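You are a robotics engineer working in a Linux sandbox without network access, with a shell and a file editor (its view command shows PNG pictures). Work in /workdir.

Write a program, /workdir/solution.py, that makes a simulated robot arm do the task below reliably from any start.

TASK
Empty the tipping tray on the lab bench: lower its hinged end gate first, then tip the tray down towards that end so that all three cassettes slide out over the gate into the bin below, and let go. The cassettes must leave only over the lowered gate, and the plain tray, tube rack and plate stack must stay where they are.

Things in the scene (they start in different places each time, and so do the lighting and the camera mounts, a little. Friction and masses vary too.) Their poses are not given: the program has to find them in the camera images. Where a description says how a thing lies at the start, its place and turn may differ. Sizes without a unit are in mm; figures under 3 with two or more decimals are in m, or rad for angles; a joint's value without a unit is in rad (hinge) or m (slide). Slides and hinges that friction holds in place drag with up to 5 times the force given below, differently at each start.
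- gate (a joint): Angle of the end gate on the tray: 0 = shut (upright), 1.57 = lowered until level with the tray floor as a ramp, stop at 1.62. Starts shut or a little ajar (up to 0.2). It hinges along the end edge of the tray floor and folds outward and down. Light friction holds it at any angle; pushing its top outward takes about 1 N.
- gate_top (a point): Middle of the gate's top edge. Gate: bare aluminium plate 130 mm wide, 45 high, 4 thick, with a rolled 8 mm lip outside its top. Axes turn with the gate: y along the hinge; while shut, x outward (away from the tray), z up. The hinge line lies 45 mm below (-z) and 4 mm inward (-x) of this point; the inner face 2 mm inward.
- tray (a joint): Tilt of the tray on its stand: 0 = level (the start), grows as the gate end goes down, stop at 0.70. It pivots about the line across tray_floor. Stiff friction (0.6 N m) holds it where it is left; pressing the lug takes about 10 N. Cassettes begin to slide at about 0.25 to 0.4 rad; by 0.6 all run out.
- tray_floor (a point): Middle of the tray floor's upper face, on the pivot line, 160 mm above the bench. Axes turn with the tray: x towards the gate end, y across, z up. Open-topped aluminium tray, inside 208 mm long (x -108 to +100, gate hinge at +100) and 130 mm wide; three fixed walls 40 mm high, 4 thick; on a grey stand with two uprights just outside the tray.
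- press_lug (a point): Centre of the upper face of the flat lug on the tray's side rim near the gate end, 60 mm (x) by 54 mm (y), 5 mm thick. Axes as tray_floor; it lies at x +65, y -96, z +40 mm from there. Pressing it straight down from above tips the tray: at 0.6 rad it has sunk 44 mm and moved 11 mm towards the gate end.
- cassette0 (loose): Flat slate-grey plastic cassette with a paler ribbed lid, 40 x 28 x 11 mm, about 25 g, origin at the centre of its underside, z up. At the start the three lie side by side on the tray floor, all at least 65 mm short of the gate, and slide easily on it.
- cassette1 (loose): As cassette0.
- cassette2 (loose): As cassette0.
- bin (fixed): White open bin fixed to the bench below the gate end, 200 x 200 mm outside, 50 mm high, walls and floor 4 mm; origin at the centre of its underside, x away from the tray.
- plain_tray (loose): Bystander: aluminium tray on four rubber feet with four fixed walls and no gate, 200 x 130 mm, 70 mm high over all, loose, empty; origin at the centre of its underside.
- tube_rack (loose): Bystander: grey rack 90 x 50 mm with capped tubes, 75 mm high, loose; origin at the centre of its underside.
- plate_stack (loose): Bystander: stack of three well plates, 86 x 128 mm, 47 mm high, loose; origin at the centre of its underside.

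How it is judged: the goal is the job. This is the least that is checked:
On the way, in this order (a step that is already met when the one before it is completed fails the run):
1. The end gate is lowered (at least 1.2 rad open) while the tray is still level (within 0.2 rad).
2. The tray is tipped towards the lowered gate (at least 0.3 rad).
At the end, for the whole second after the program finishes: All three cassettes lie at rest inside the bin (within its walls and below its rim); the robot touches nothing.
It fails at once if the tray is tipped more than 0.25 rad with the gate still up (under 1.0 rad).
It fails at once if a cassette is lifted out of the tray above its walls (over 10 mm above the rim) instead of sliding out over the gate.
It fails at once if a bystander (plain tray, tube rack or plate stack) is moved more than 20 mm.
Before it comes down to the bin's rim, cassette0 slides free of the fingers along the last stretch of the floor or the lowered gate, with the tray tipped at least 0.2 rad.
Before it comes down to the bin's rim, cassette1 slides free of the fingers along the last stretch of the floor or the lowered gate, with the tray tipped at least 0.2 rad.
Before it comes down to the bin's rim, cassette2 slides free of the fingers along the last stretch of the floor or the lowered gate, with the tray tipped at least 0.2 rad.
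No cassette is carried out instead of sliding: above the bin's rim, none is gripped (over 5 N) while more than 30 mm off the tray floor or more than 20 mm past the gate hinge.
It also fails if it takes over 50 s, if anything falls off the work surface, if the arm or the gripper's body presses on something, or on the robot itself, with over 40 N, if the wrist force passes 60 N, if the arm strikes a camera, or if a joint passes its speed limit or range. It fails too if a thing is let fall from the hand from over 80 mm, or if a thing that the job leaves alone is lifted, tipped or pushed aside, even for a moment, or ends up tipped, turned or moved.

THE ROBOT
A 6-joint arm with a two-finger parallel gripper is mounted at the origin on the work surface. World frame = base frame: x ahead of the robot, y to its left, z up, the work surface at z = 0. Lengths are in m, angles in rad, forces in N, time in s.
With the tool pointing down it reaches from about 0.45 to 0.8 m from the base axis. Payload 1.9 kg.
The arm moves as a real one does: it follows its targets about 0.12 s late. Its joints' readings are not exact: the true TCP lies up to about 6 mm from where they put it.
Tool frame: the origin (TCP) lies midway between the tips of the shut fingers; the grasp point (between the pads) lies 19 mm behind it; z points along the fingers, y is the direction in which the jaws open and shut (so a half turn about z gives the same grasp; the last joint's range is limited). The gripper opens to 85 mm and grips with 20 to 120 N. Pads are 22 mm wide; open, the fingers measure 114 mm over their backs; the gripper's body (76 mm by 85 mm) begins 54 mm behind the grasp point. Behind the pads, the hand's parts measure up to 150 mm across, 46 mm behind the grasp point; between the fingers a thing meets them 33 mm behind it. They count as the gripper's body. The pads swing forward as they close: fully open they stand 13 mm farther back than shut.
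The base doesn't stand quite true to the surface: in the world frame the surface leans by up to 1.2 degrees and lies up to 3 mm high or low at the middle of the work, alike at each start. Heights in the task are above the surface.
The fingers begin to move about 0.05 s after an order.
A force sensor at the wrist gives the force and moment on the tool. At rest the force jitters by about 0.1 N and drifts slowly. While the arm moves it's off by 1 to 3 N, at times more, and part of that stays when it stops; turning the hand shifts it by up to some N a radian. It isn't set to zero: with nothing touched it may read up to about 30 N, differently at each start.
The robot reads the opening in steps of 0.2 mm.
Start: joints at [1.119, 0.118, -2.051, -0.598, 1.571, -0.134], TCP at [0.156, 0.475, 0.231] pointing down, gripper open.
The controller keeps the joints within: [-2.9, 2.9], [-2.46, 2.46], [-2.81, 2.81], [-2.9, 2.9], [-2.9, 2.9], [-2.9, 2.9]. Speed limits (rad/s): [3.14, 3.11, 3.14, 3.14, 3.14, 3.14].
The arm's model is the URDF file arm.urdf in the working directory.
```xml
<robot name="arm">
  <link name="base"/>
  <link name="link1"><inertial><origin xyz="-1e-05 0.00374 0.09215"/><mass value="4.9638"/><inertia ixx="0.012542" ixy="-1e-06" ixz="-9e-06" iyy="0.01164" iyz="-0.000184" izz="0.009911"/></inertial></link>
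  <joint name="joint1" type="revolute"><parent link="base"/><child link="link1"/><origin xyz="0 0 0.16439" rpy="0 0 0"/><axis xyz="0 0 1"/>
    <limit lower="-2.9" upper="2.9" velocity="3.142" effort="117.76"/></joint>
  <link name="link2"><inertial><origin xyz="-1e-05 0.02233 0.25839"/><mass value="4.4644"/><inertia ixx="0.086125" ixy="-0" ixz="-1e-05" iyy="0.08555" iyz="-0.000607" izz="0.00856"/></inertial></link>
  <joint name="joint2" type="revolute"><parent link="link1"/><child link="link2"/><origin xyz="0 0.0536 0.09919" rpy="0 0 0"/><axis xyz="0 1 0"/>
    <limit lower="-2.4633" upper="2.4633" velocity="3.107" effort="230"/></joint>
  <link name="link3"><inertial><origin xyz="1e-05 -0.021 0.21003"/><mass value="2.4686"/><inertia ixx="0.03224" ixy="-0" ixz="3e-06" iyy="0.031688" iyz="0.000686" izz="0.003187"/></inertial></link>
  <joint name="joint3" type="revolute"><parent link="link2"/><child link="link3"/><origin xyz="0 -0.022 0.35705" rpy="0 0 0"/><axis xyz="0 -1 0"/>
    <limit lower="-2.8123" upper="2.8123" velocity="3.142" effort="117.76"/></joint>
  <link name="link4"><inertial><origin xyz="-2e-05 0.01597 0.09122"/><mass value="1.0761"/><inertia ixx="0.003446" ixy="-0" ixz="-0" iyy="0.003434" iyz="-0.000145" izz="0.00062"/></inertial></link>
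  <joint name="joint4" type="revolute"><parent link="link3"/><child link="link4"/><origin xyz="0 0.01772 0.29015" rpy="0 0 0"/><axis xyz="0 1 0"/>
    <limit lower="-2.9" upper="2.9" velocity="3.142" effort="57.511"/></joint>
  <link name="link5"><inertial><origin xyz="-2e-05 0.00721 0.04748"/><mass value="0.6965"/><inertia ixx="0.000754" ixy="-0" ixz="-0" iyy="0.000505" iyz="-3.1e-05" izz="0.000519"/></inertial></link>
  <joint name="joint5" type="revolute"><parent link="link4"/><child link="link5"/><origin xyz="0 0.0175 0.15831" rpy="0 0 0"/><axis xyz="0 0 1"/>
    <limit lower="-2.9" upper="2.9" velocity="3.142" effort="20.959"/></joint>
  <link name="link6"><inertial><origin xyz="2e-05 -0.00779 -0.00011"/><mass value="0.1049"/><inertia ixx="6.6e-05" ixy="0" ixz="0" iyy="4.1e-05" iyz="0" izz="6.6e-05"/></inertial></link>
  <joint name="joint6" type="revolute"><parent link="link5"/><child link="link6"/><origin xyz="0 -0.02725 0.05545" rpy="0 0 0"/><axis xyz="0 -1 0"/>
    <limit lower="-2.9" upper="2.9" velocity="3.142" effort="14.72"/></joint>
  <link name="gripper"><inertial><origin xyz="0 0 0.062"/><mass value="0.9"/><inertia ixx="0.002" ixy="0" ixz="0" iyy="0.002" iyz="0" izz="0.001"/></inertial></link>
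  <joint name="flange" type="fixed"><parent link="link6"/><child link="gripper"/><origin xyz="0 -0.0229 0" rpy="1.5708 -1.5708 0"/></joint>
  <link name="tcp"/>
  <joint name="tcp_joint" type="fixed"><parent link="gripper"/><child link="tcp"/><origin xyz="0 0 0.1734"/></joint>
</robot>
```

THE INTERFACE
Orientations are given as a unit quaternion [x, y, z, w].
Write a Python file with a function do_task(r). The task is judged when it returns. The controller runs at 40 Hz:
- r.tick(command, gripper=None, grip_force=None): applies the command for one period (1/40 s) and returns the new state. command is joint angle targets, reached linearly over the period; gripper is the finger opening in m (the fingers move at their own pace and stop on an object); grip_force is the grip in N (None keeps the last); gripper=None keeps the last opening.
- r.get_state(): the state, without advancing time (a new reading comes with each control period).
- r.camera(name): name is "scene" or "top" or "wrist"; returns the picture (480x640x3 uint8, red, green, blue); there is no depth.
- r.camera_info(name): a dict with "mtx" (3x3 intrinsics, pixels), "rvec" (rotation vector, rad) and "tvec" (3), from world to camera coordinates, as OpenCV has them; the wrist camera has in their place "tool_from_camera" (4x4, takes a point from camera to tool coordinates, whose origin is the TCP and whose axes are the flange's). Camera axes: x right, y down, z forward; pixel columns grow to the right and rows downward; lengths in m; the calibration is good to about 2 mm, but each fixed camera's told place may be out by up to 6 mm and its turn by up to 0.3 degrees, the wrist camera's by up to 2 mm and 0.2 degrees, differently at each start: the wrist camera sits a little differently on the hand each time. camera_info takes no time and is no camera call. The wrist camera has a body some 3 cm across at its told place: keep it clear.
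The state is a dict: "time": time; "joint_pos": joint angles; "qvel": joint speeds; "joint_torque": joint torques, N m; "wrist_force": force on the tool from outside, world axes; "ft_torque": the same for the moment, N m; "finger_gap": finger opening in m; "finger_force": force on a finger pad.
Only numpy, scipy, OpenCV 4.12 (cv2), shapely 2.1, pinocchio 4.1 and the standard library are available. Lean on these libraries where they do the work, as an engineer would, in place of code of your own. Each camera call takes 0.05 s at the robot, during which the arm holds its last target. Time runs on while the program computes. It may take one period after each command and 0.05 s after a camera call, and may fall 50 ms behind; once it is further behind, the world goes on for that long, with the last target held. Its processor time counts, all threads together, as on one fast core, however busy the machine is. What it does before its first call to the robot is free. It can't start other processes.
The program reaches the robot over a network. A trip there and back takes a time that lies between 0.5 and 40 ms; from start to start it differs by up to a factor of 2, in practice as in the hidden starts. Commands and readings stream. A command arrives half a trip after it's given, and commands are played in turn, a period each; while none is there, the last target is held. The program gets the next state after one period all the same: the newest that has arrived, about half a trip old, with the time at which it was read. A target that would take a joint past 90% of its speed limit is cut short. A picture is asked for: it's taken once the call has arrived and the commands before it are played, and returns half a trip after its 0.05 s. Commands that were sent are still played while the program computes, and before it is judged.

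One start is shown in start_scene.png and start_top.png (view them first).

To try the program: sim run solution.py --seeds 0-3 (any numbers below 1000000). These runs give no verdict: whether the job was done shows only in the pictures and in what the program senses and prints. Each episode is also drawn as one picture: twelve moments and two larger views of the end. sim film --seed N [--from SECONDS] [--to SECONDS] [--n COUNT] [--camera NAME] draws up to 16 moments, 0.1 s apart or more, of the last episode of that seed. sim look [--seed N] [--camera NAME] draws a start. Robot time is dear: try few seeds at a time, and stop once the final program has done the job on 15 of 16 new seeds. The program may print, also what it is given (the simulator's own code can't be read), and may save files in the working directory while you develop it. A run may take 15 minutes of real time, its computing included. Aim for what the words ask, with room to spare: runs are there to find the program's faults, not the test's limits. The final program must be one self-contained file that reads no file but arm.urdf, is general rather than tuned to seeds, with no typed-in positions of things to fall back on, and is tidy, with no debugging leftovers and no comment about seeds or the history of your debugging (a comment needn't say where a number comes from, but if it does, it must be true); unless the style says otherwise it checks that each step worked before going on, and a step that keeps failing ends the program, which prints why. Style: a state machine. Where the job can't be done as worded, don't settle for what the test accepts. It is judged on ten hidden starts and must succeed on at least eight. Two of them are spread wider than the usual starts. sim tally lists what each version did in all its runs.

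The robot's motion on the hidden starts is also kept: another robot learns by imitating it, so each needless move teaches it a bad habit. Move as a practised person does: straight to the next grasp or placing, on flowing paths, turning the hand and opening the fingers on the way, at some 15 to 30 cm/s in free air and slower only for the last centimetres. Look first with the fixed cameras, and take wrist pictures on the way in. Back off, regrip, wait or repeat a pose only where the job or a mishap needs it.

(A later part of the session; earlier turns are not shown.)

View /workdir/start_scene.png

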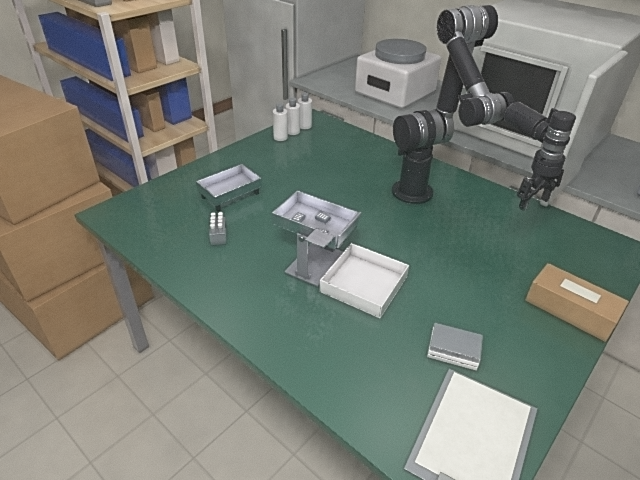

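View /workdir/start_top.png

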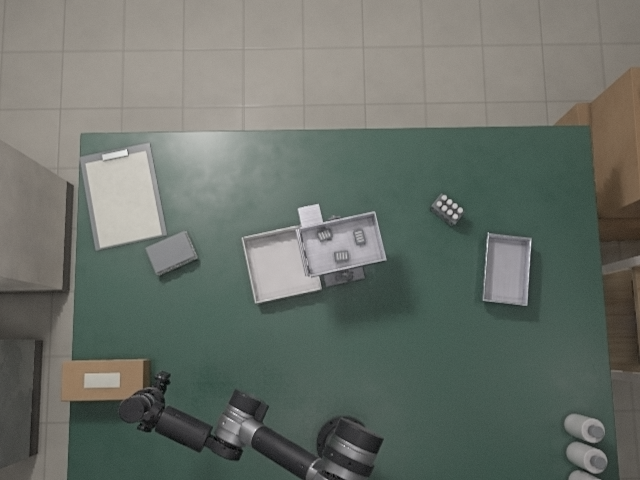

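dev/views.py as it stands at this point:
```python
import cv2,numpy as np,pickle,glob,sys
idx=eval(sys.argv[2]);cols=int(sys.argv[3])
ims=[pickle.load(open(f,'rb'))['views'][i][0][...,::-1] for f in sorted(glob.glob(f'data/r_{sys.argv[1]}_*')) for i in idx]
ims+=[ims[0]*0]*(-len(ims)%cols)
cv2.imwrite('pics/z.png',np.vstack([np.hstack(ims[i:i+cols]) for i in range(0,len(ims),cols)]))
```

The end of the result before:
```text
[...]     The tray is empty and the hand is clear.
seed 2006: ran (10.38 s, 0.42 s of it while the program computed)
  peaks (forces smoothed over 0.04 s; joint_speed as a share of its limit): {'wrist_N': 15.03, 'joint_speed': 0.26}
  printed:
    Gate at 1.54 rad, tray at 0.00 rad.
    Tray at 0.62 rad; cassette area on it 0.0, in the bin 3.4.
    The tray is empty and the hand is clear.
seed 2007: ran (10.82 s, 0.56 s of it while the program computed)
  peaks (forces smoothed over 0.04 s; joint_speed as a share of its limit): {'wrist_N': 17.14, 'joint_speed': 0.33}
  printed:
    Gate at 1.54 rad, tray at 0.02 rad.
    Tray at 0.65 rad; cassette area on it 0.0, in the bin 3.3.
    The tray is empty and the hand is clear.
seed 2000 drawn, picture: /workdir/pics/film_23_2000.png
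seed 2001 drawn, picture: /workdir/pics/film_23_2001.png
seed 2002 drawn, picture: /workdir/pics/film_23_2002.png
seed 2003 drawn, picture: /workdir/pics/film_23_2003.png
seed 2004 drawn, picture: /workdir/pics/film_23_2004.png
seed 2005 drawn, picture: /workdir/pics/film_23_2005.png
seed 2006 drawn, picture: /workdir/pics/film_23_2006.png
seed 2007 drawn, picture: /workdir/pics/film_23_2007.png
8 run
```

```bash
cd /workdir; cat > dev/ends.py <<'E'
import cv2,numpy as np,glob,sys
fs=sorted(glob.glob(sys.argv[1]));ims=[]
for f in fs:
    im=cv2.imread(f)[675:];im=np.hstack([im[:,:420],im[60:400,640:1200][:450] if 0 else im[:,660:1200]]);cv2.putText(im,f[-8:-4],(330,30),0,.8,(0,255,255),2);ims.append(im)
cv2.imwrite('pics/z.png',np.vstack([np.hstack(ims[i:i+2]) for i in range(0,len(ims),2)]))
E
python3 dev/ends.py 'pics/film_23_*'
cat > dev/prof.py <<'E'
import pickle,glob,time
exec(open('solution.py').read());cv2.setNumThreads(1)
D=pickle.load(open(sorted(glob.glob('data/r_3_*'))[0],'rb'));V=[View(im,K,pin.SE3(C)) for im,K,C,t in D['views']];S=TraySearch()
def T(n,f):
    t=time.process_time();o=f();print(n,round(time.process_time()-t,4));return o
g,_=T('find',lambda:S.find(V[0]));g,_=T('fit',lambda:fit_outline(V[0],g,TRAY_WHOLE,(6,3),1e-4));s,_=T('wfit',lambda:fit_outline(V[1],g,TRAY_FRONT,(30,10,4),.01))
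T('tilt',lambda:measure_tilt(V[2],s));T('gate',lambda:measure_gate(V[2],s));T('stroke',lambda:gate_stroke(0,0))
E
OMP_NUM_THREADS=1 python3 dev/prof.py
```

View /workdir/pics/z.png

```text
find 0.083
fit 0.012
wfit 0.0181
tilt 0.0183
gate 0.0084
stroke 0.0005
```

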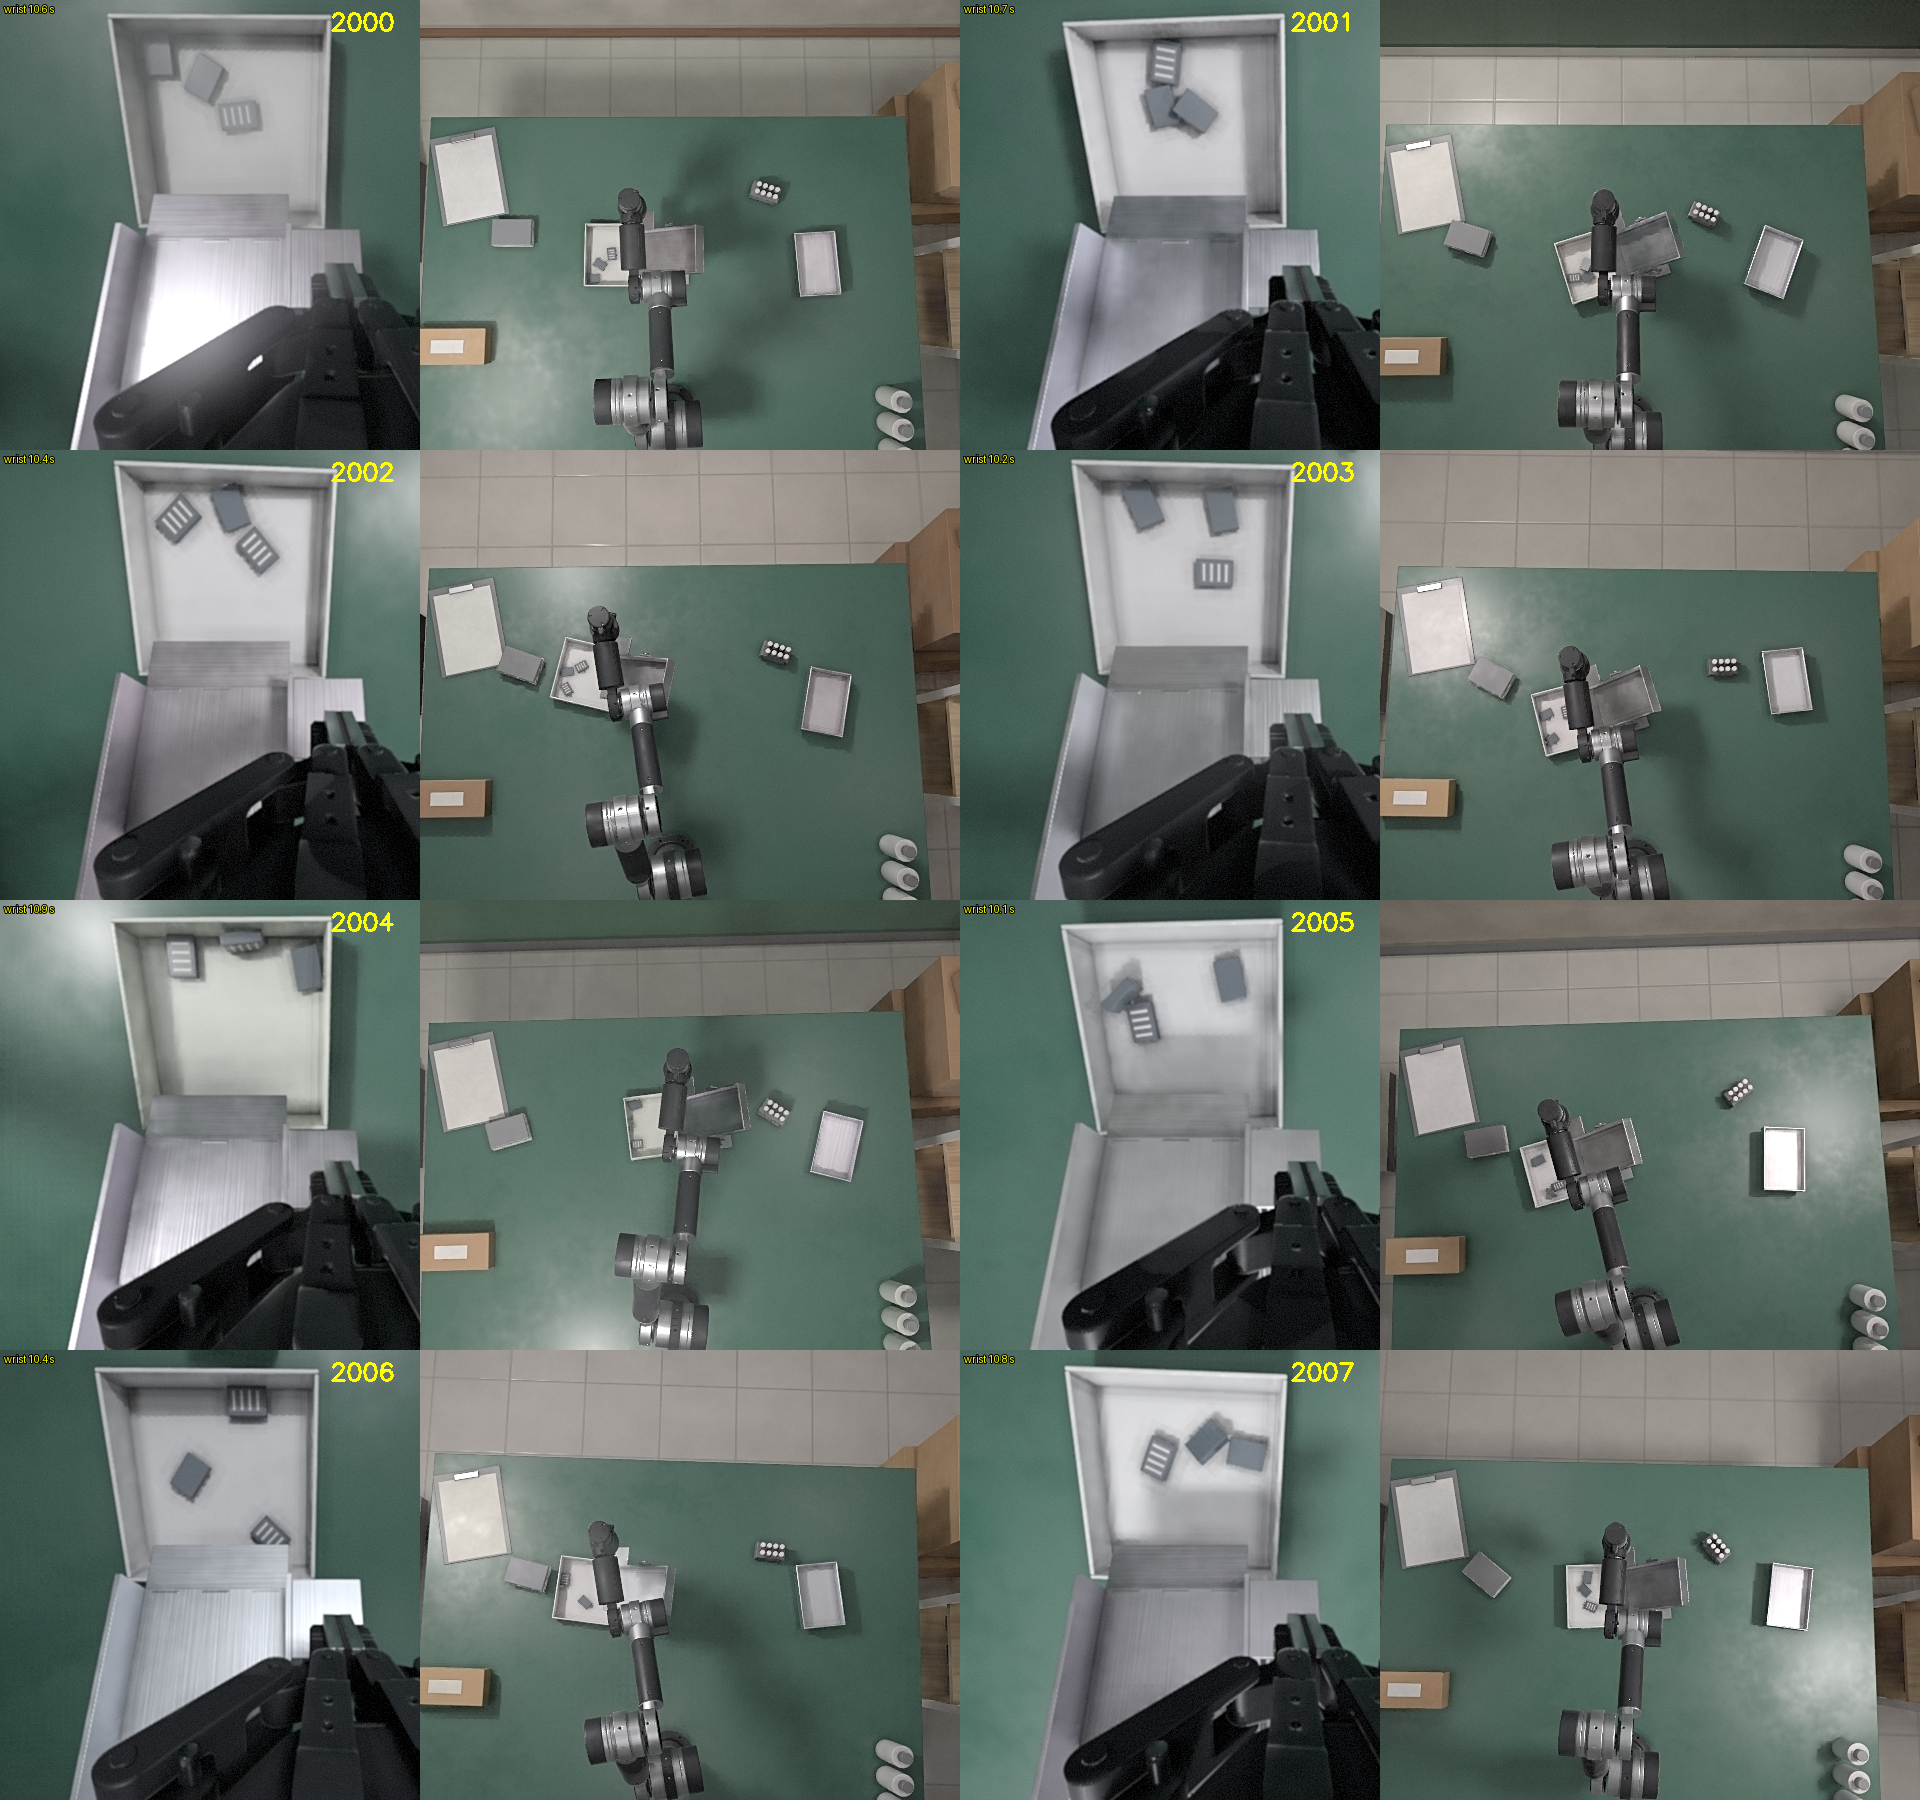

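```bash
cd /workdir; sim run solution.py --seeds 2008-2011 | grep -v drawn; sim run solution.py --seeds 2012-2015 | grep -v drawn; mkdir -p pics/b; for s in $(seq 2008 2015); do cp pics/film_*_$s.png pics/b/film_$s.png; done; python3 dev/ends.py 'pics/b/film*'; sim tally
```

View /workdir/pics/z.png

```text
seed 2008: ran (11.07 s, 0.62 s of it while the program computed)
  peaks (forces smoothed over 0.04 s; joint_speed as a share of its limit): {'wrist_N': 13.48, 'joint_speed': 0.29}
  printed:
    Gate at 1.54 rad, tray at 0.00 rad.
    Tray at 0.61 rad; cassette area on it 0.0, in the bin 4.1.
    The tray is empty and the hand is clear.
seed 2009: ran (10.53 s, 0.6 s of it while the program computed)
  peaks (forces smoothed over 0.04 s; joint_speed as a share of its limit): {'wrist_N': 15.73, 'joint_speed': 0.29}
  printed:
    Gate at 1.46 rad, tray at 0.04 rad.
    Tray at 0.66 rad; cassette area on it 0.0, in the bin 3.2.
    The tray is empty and the hand is clear.
seed 2010: ran (10.73 s, 0.65 s of it while the program computed)
  peaks (forces smoothed over 0.04 s; joint_speed as a share of its limit): {'wrist_N': 16.11, 'joint_speed': 0.29}
  printed:
    Gate at 1.54 rad, tray at 0.02 rad.
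    Tray at 0.60 rad; cassette area on it 0.0, in the bin 3.8.
    The tray is empty and the hand is clear.
seed 2011: ran (11.11 s, 0.64 s of it while the program computed)
  peaks (forces smoothed over 0.04 s; joint_speed as a share of its limit): {'wrist_N': 15.63, 'joint_speed': 0.33}
  printed:
    Gate at 1.54 rad, tray at 0.01 rad.
    Tray at 0.63 rad; cassette area on it 0.0, in the bin 3.1.
    The tray is empty and the hand is clear.
4 run
seed 2012: ran (10.96 s, 0.53 s of it while the program computed)
  peaks (forces smoothed over 0.04 s; joint_speed as a share of its limit): {'wrist_N': 13.38, 'joint_speed': 0.3}
  printed:
    Gate at 1.54 rad, tray at 0.00 rad.
    Tray at 0.61 rad; cassette area on it 0.0, in the bin 3.9.
    The tray is empty and the hand is clear.
seed 2013: ran (10.69 s, 0.6 s of it while the program computed)
  peaks (forces smoothed over 0.04 s; joint_speed as a share of its limit): {'wrist_N': 15.99, 'joint_speed': 0.35}
  printed:
    Gate at 1.54 rad, tray at 0.02 rad.
    Tray at 0.65 rad; cassette area on it 0.0, in the bin 1.1.
    The tray is empty and the hand is clear.
seed 2014: ran (10.86 s, 0.51 s of it while the program computed)
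  peaks (forces smoothed over 0.04 s; joint_speed as a share of its limit): {'wrist_N': 17.03, 'joint_speed': 0.35}
  printed:
    Gate at 1.58 rad, tray at 0.00 rad.
    Tray at 0.63 rad; cassette area on it 0.0, in the bin 1.9.
    The tray is empty and the hand is clear.
seed 2015: ran (10.67 s, 0.47 s of it while the program computed)
  peaks (forces smoothed over 0.04 s; joint_speed as a share of its limit): {'wrist_N': 15.51, 'joint_speed': 0.36}
  printed:
    Gate at 1.58 rad, tray at 0.00 rad.
    Tray at 0.63 rad; cassette area on it 0.0, in the bin 2.7.
    The tray is empty and the hand is clear.
4 run
version 1, dev/grab.py: 1 runs, on seeds 0; peak wrist force 0 N, highest fall 0 mm, largest shift of a thing to be left alone 0 mm
version 2, dev/run.py: 3 runs, on seeds 1-3; peak wrist force 1 N, highest fall 0 mm, largest shift of a thing to be left alone 0 mm
version 3, dev/run.py: 1 runs, on seeds 1; peak wrist force 15 N, highest fall 61 mm, largest shift of a thing to be left alone 0 mm
version 4, dev/run.py: 5 runs, on seeds 2-6; peak wrist force 15 N, highest fall 62 mm, largest shift of a thing to be left alone 0 mm
version 5, dev/run.py: 4 runs, on seeds 111,116,141,144; peak wrist force 18 N, highest fall 62 mm, largest shift of a thing to be left alone 0 mm
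version 6, dev/run.py: 1 runs, on seeds 7; peak wrist force 56 N, highest fall 53 mm, largest shift of a thing to be left alone 0 mm
version 7, solution.py as it stands: 16 runs, on seeds 2000-2015; peak wrist force 18 N, highest fall 64 mm, largest shift of a thing to be left alone 0 mm
```

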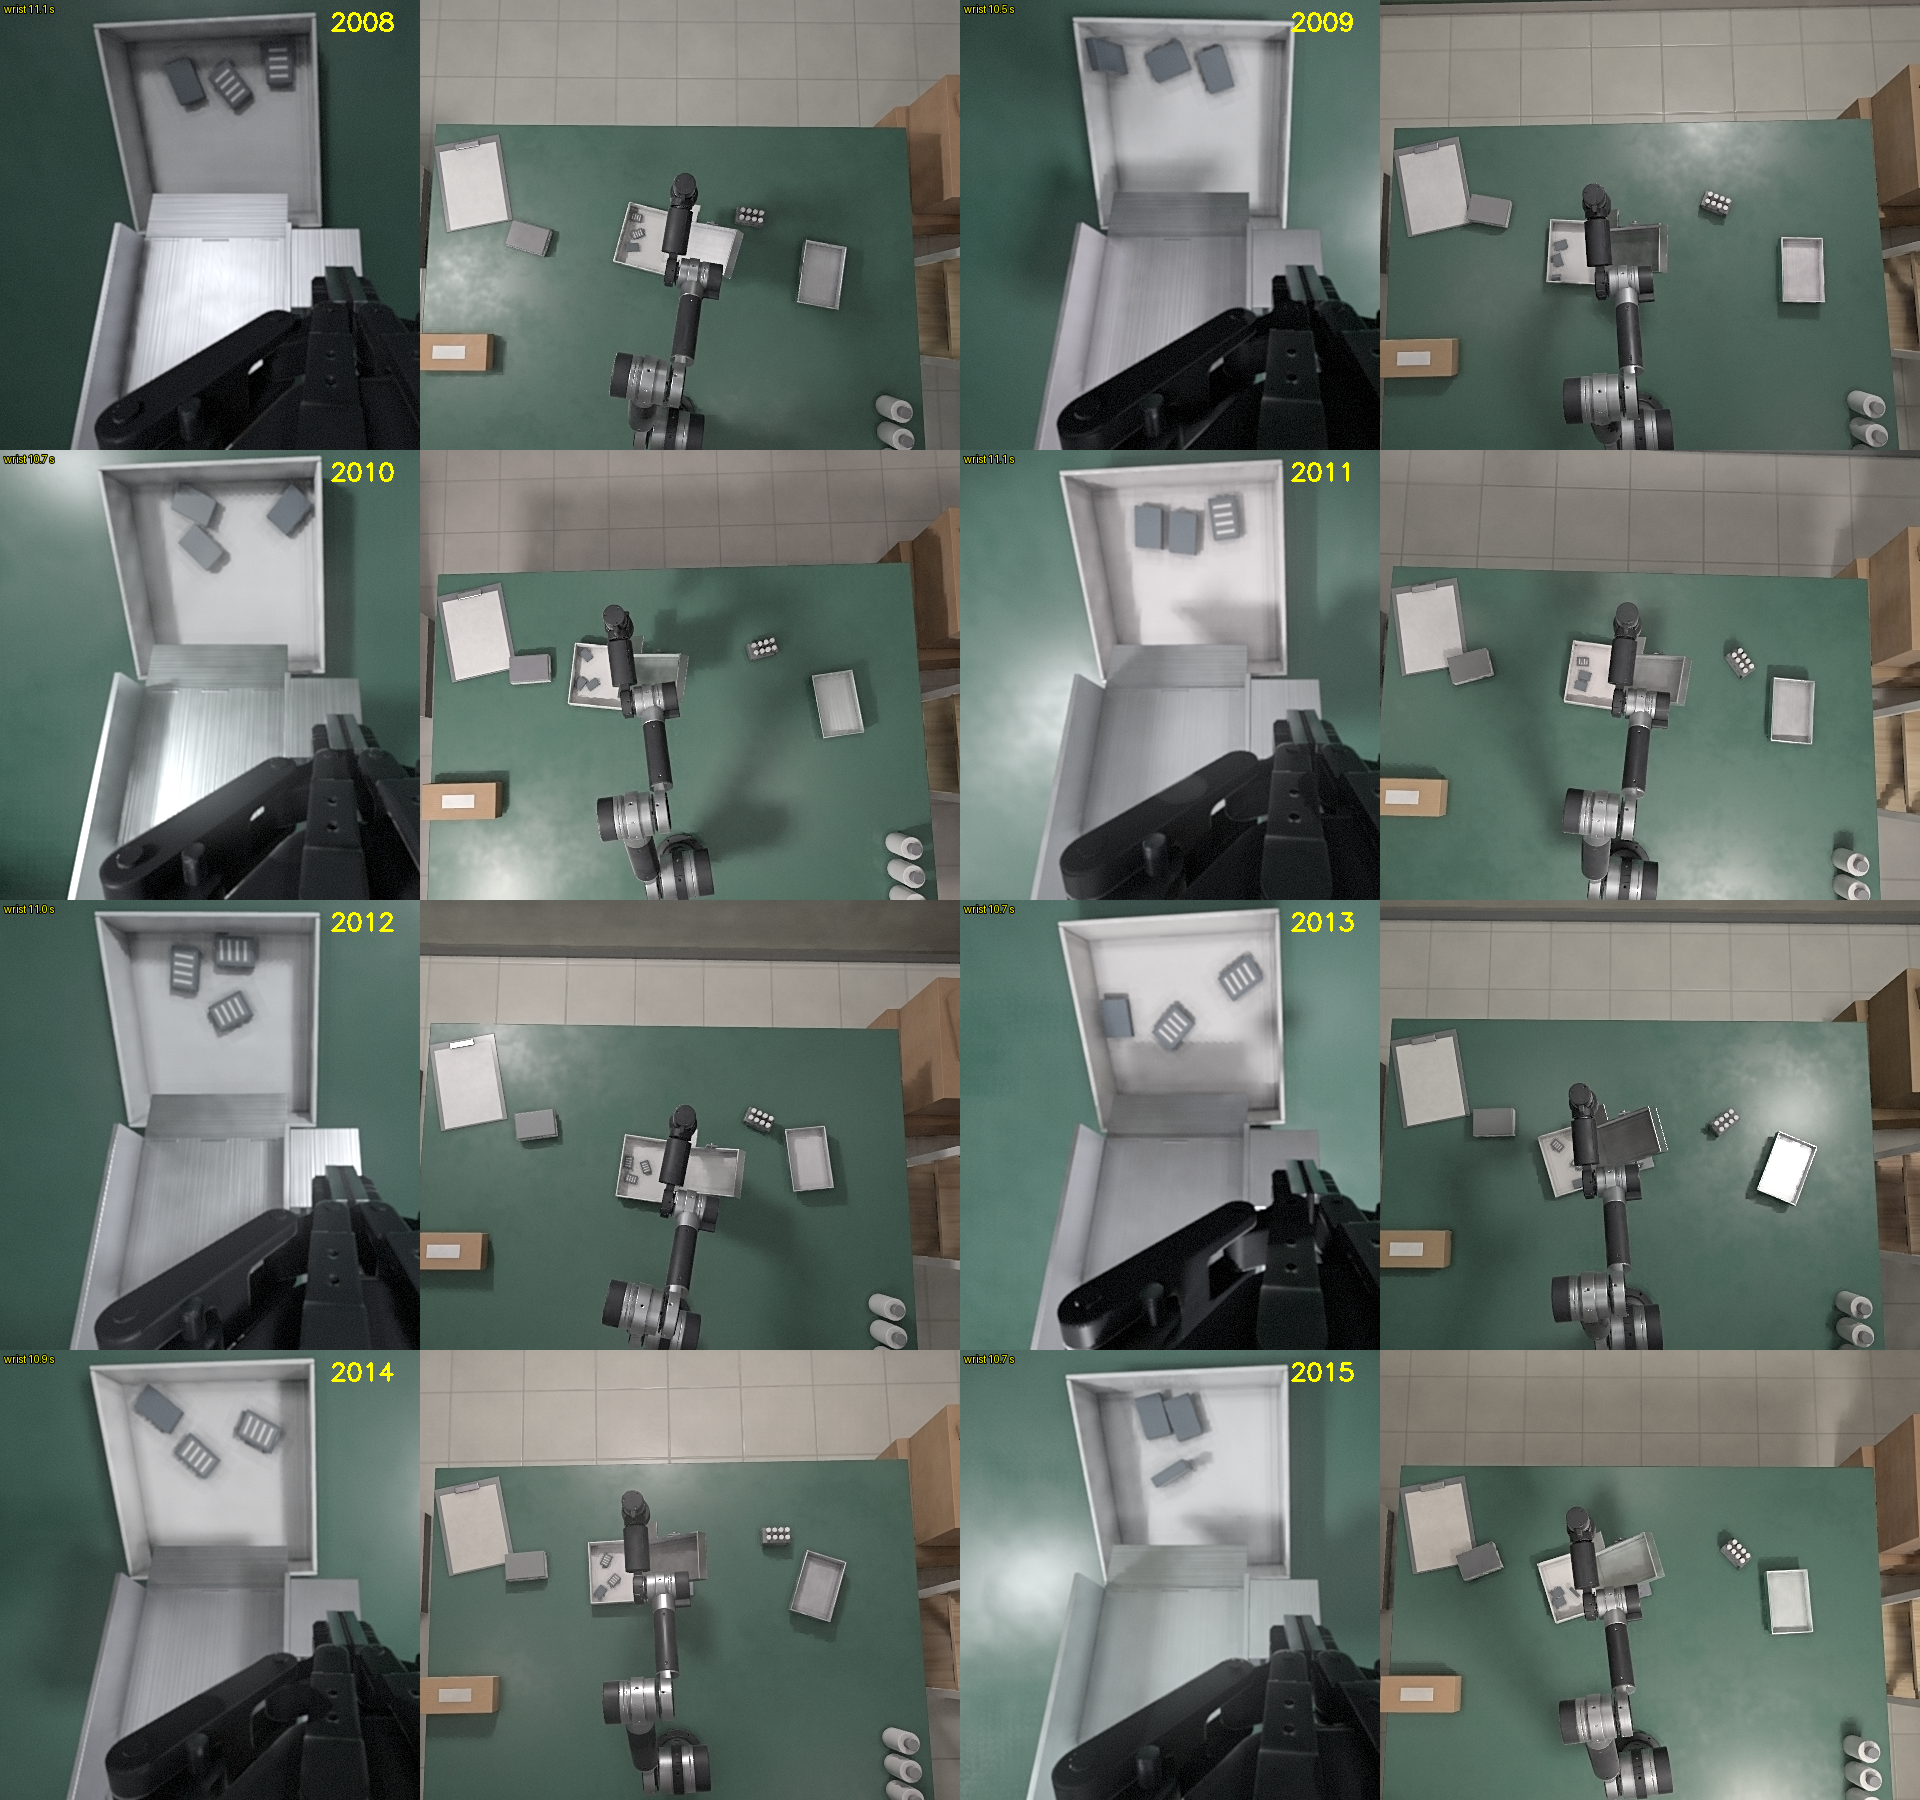

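```bash
cd /workdir; a=$(sim film --seed 2015 --from 7.4 --to 10.6 --n 12 --camera wrist | awk '{print $2}'); b=$(sim film --seed 2009 --from 7.3 --to 10.5 --n 12 --camera wrist| awk '{print $2}'); python3 -c "
import cv2,numpy as np
cv2.imwrite('pics/z.png',np.vstack([cv2.imread('$a'),cv2.imread('$b')]))"
```

View /workdir/pics/z.png

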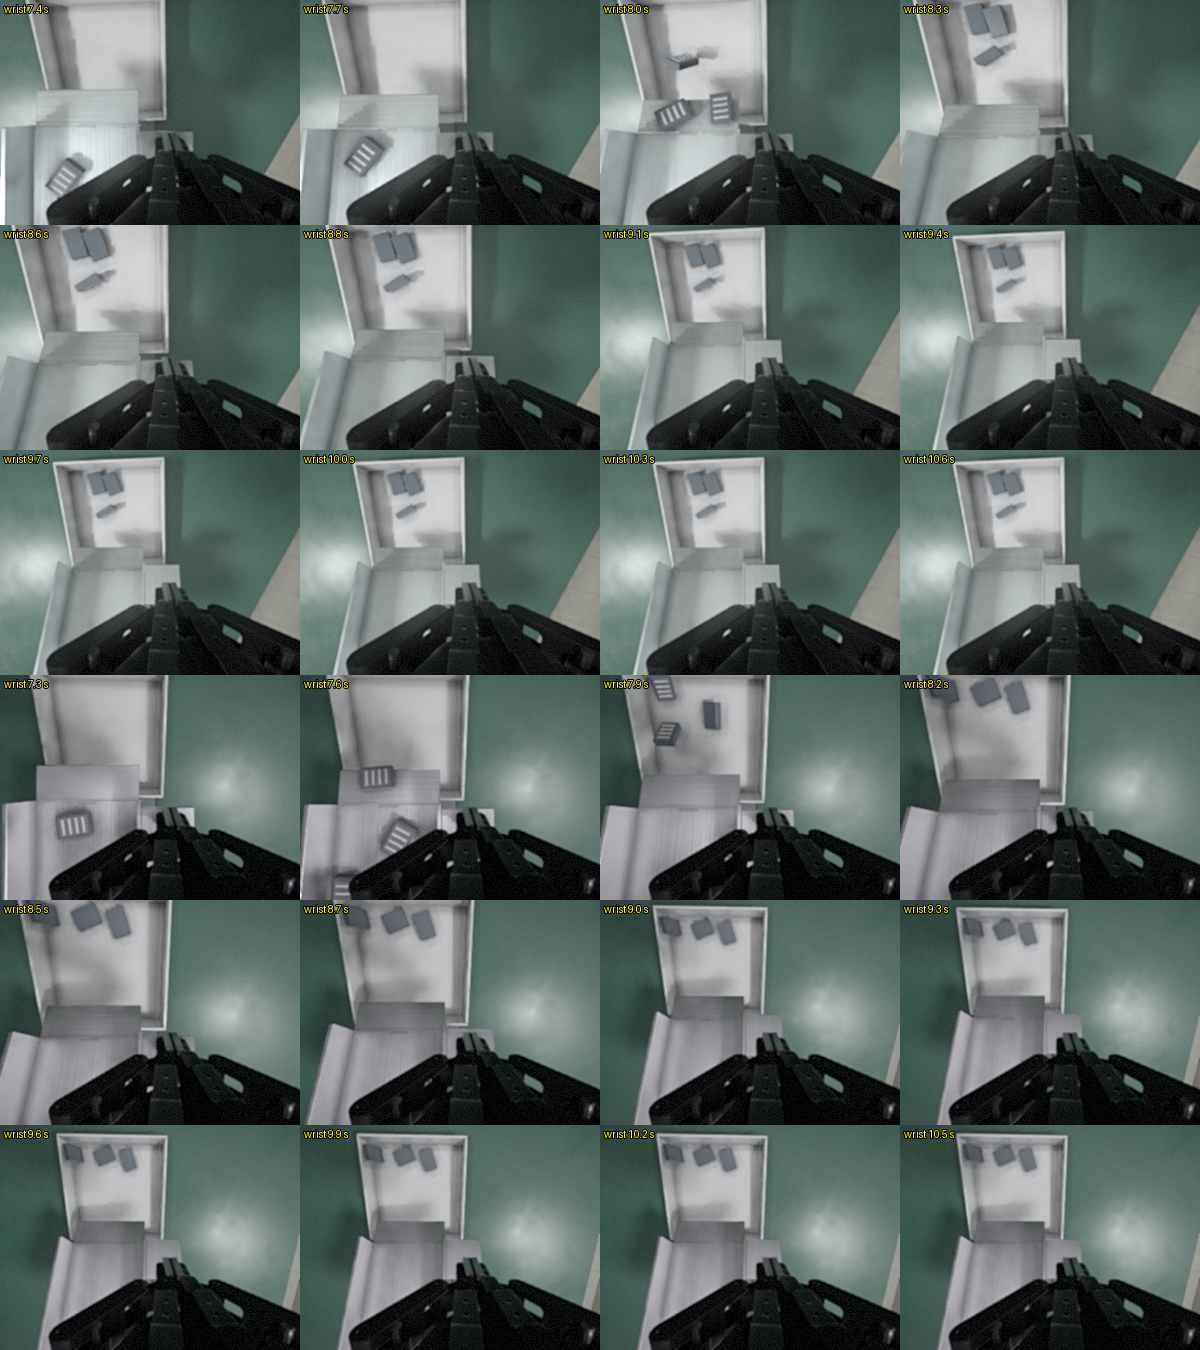

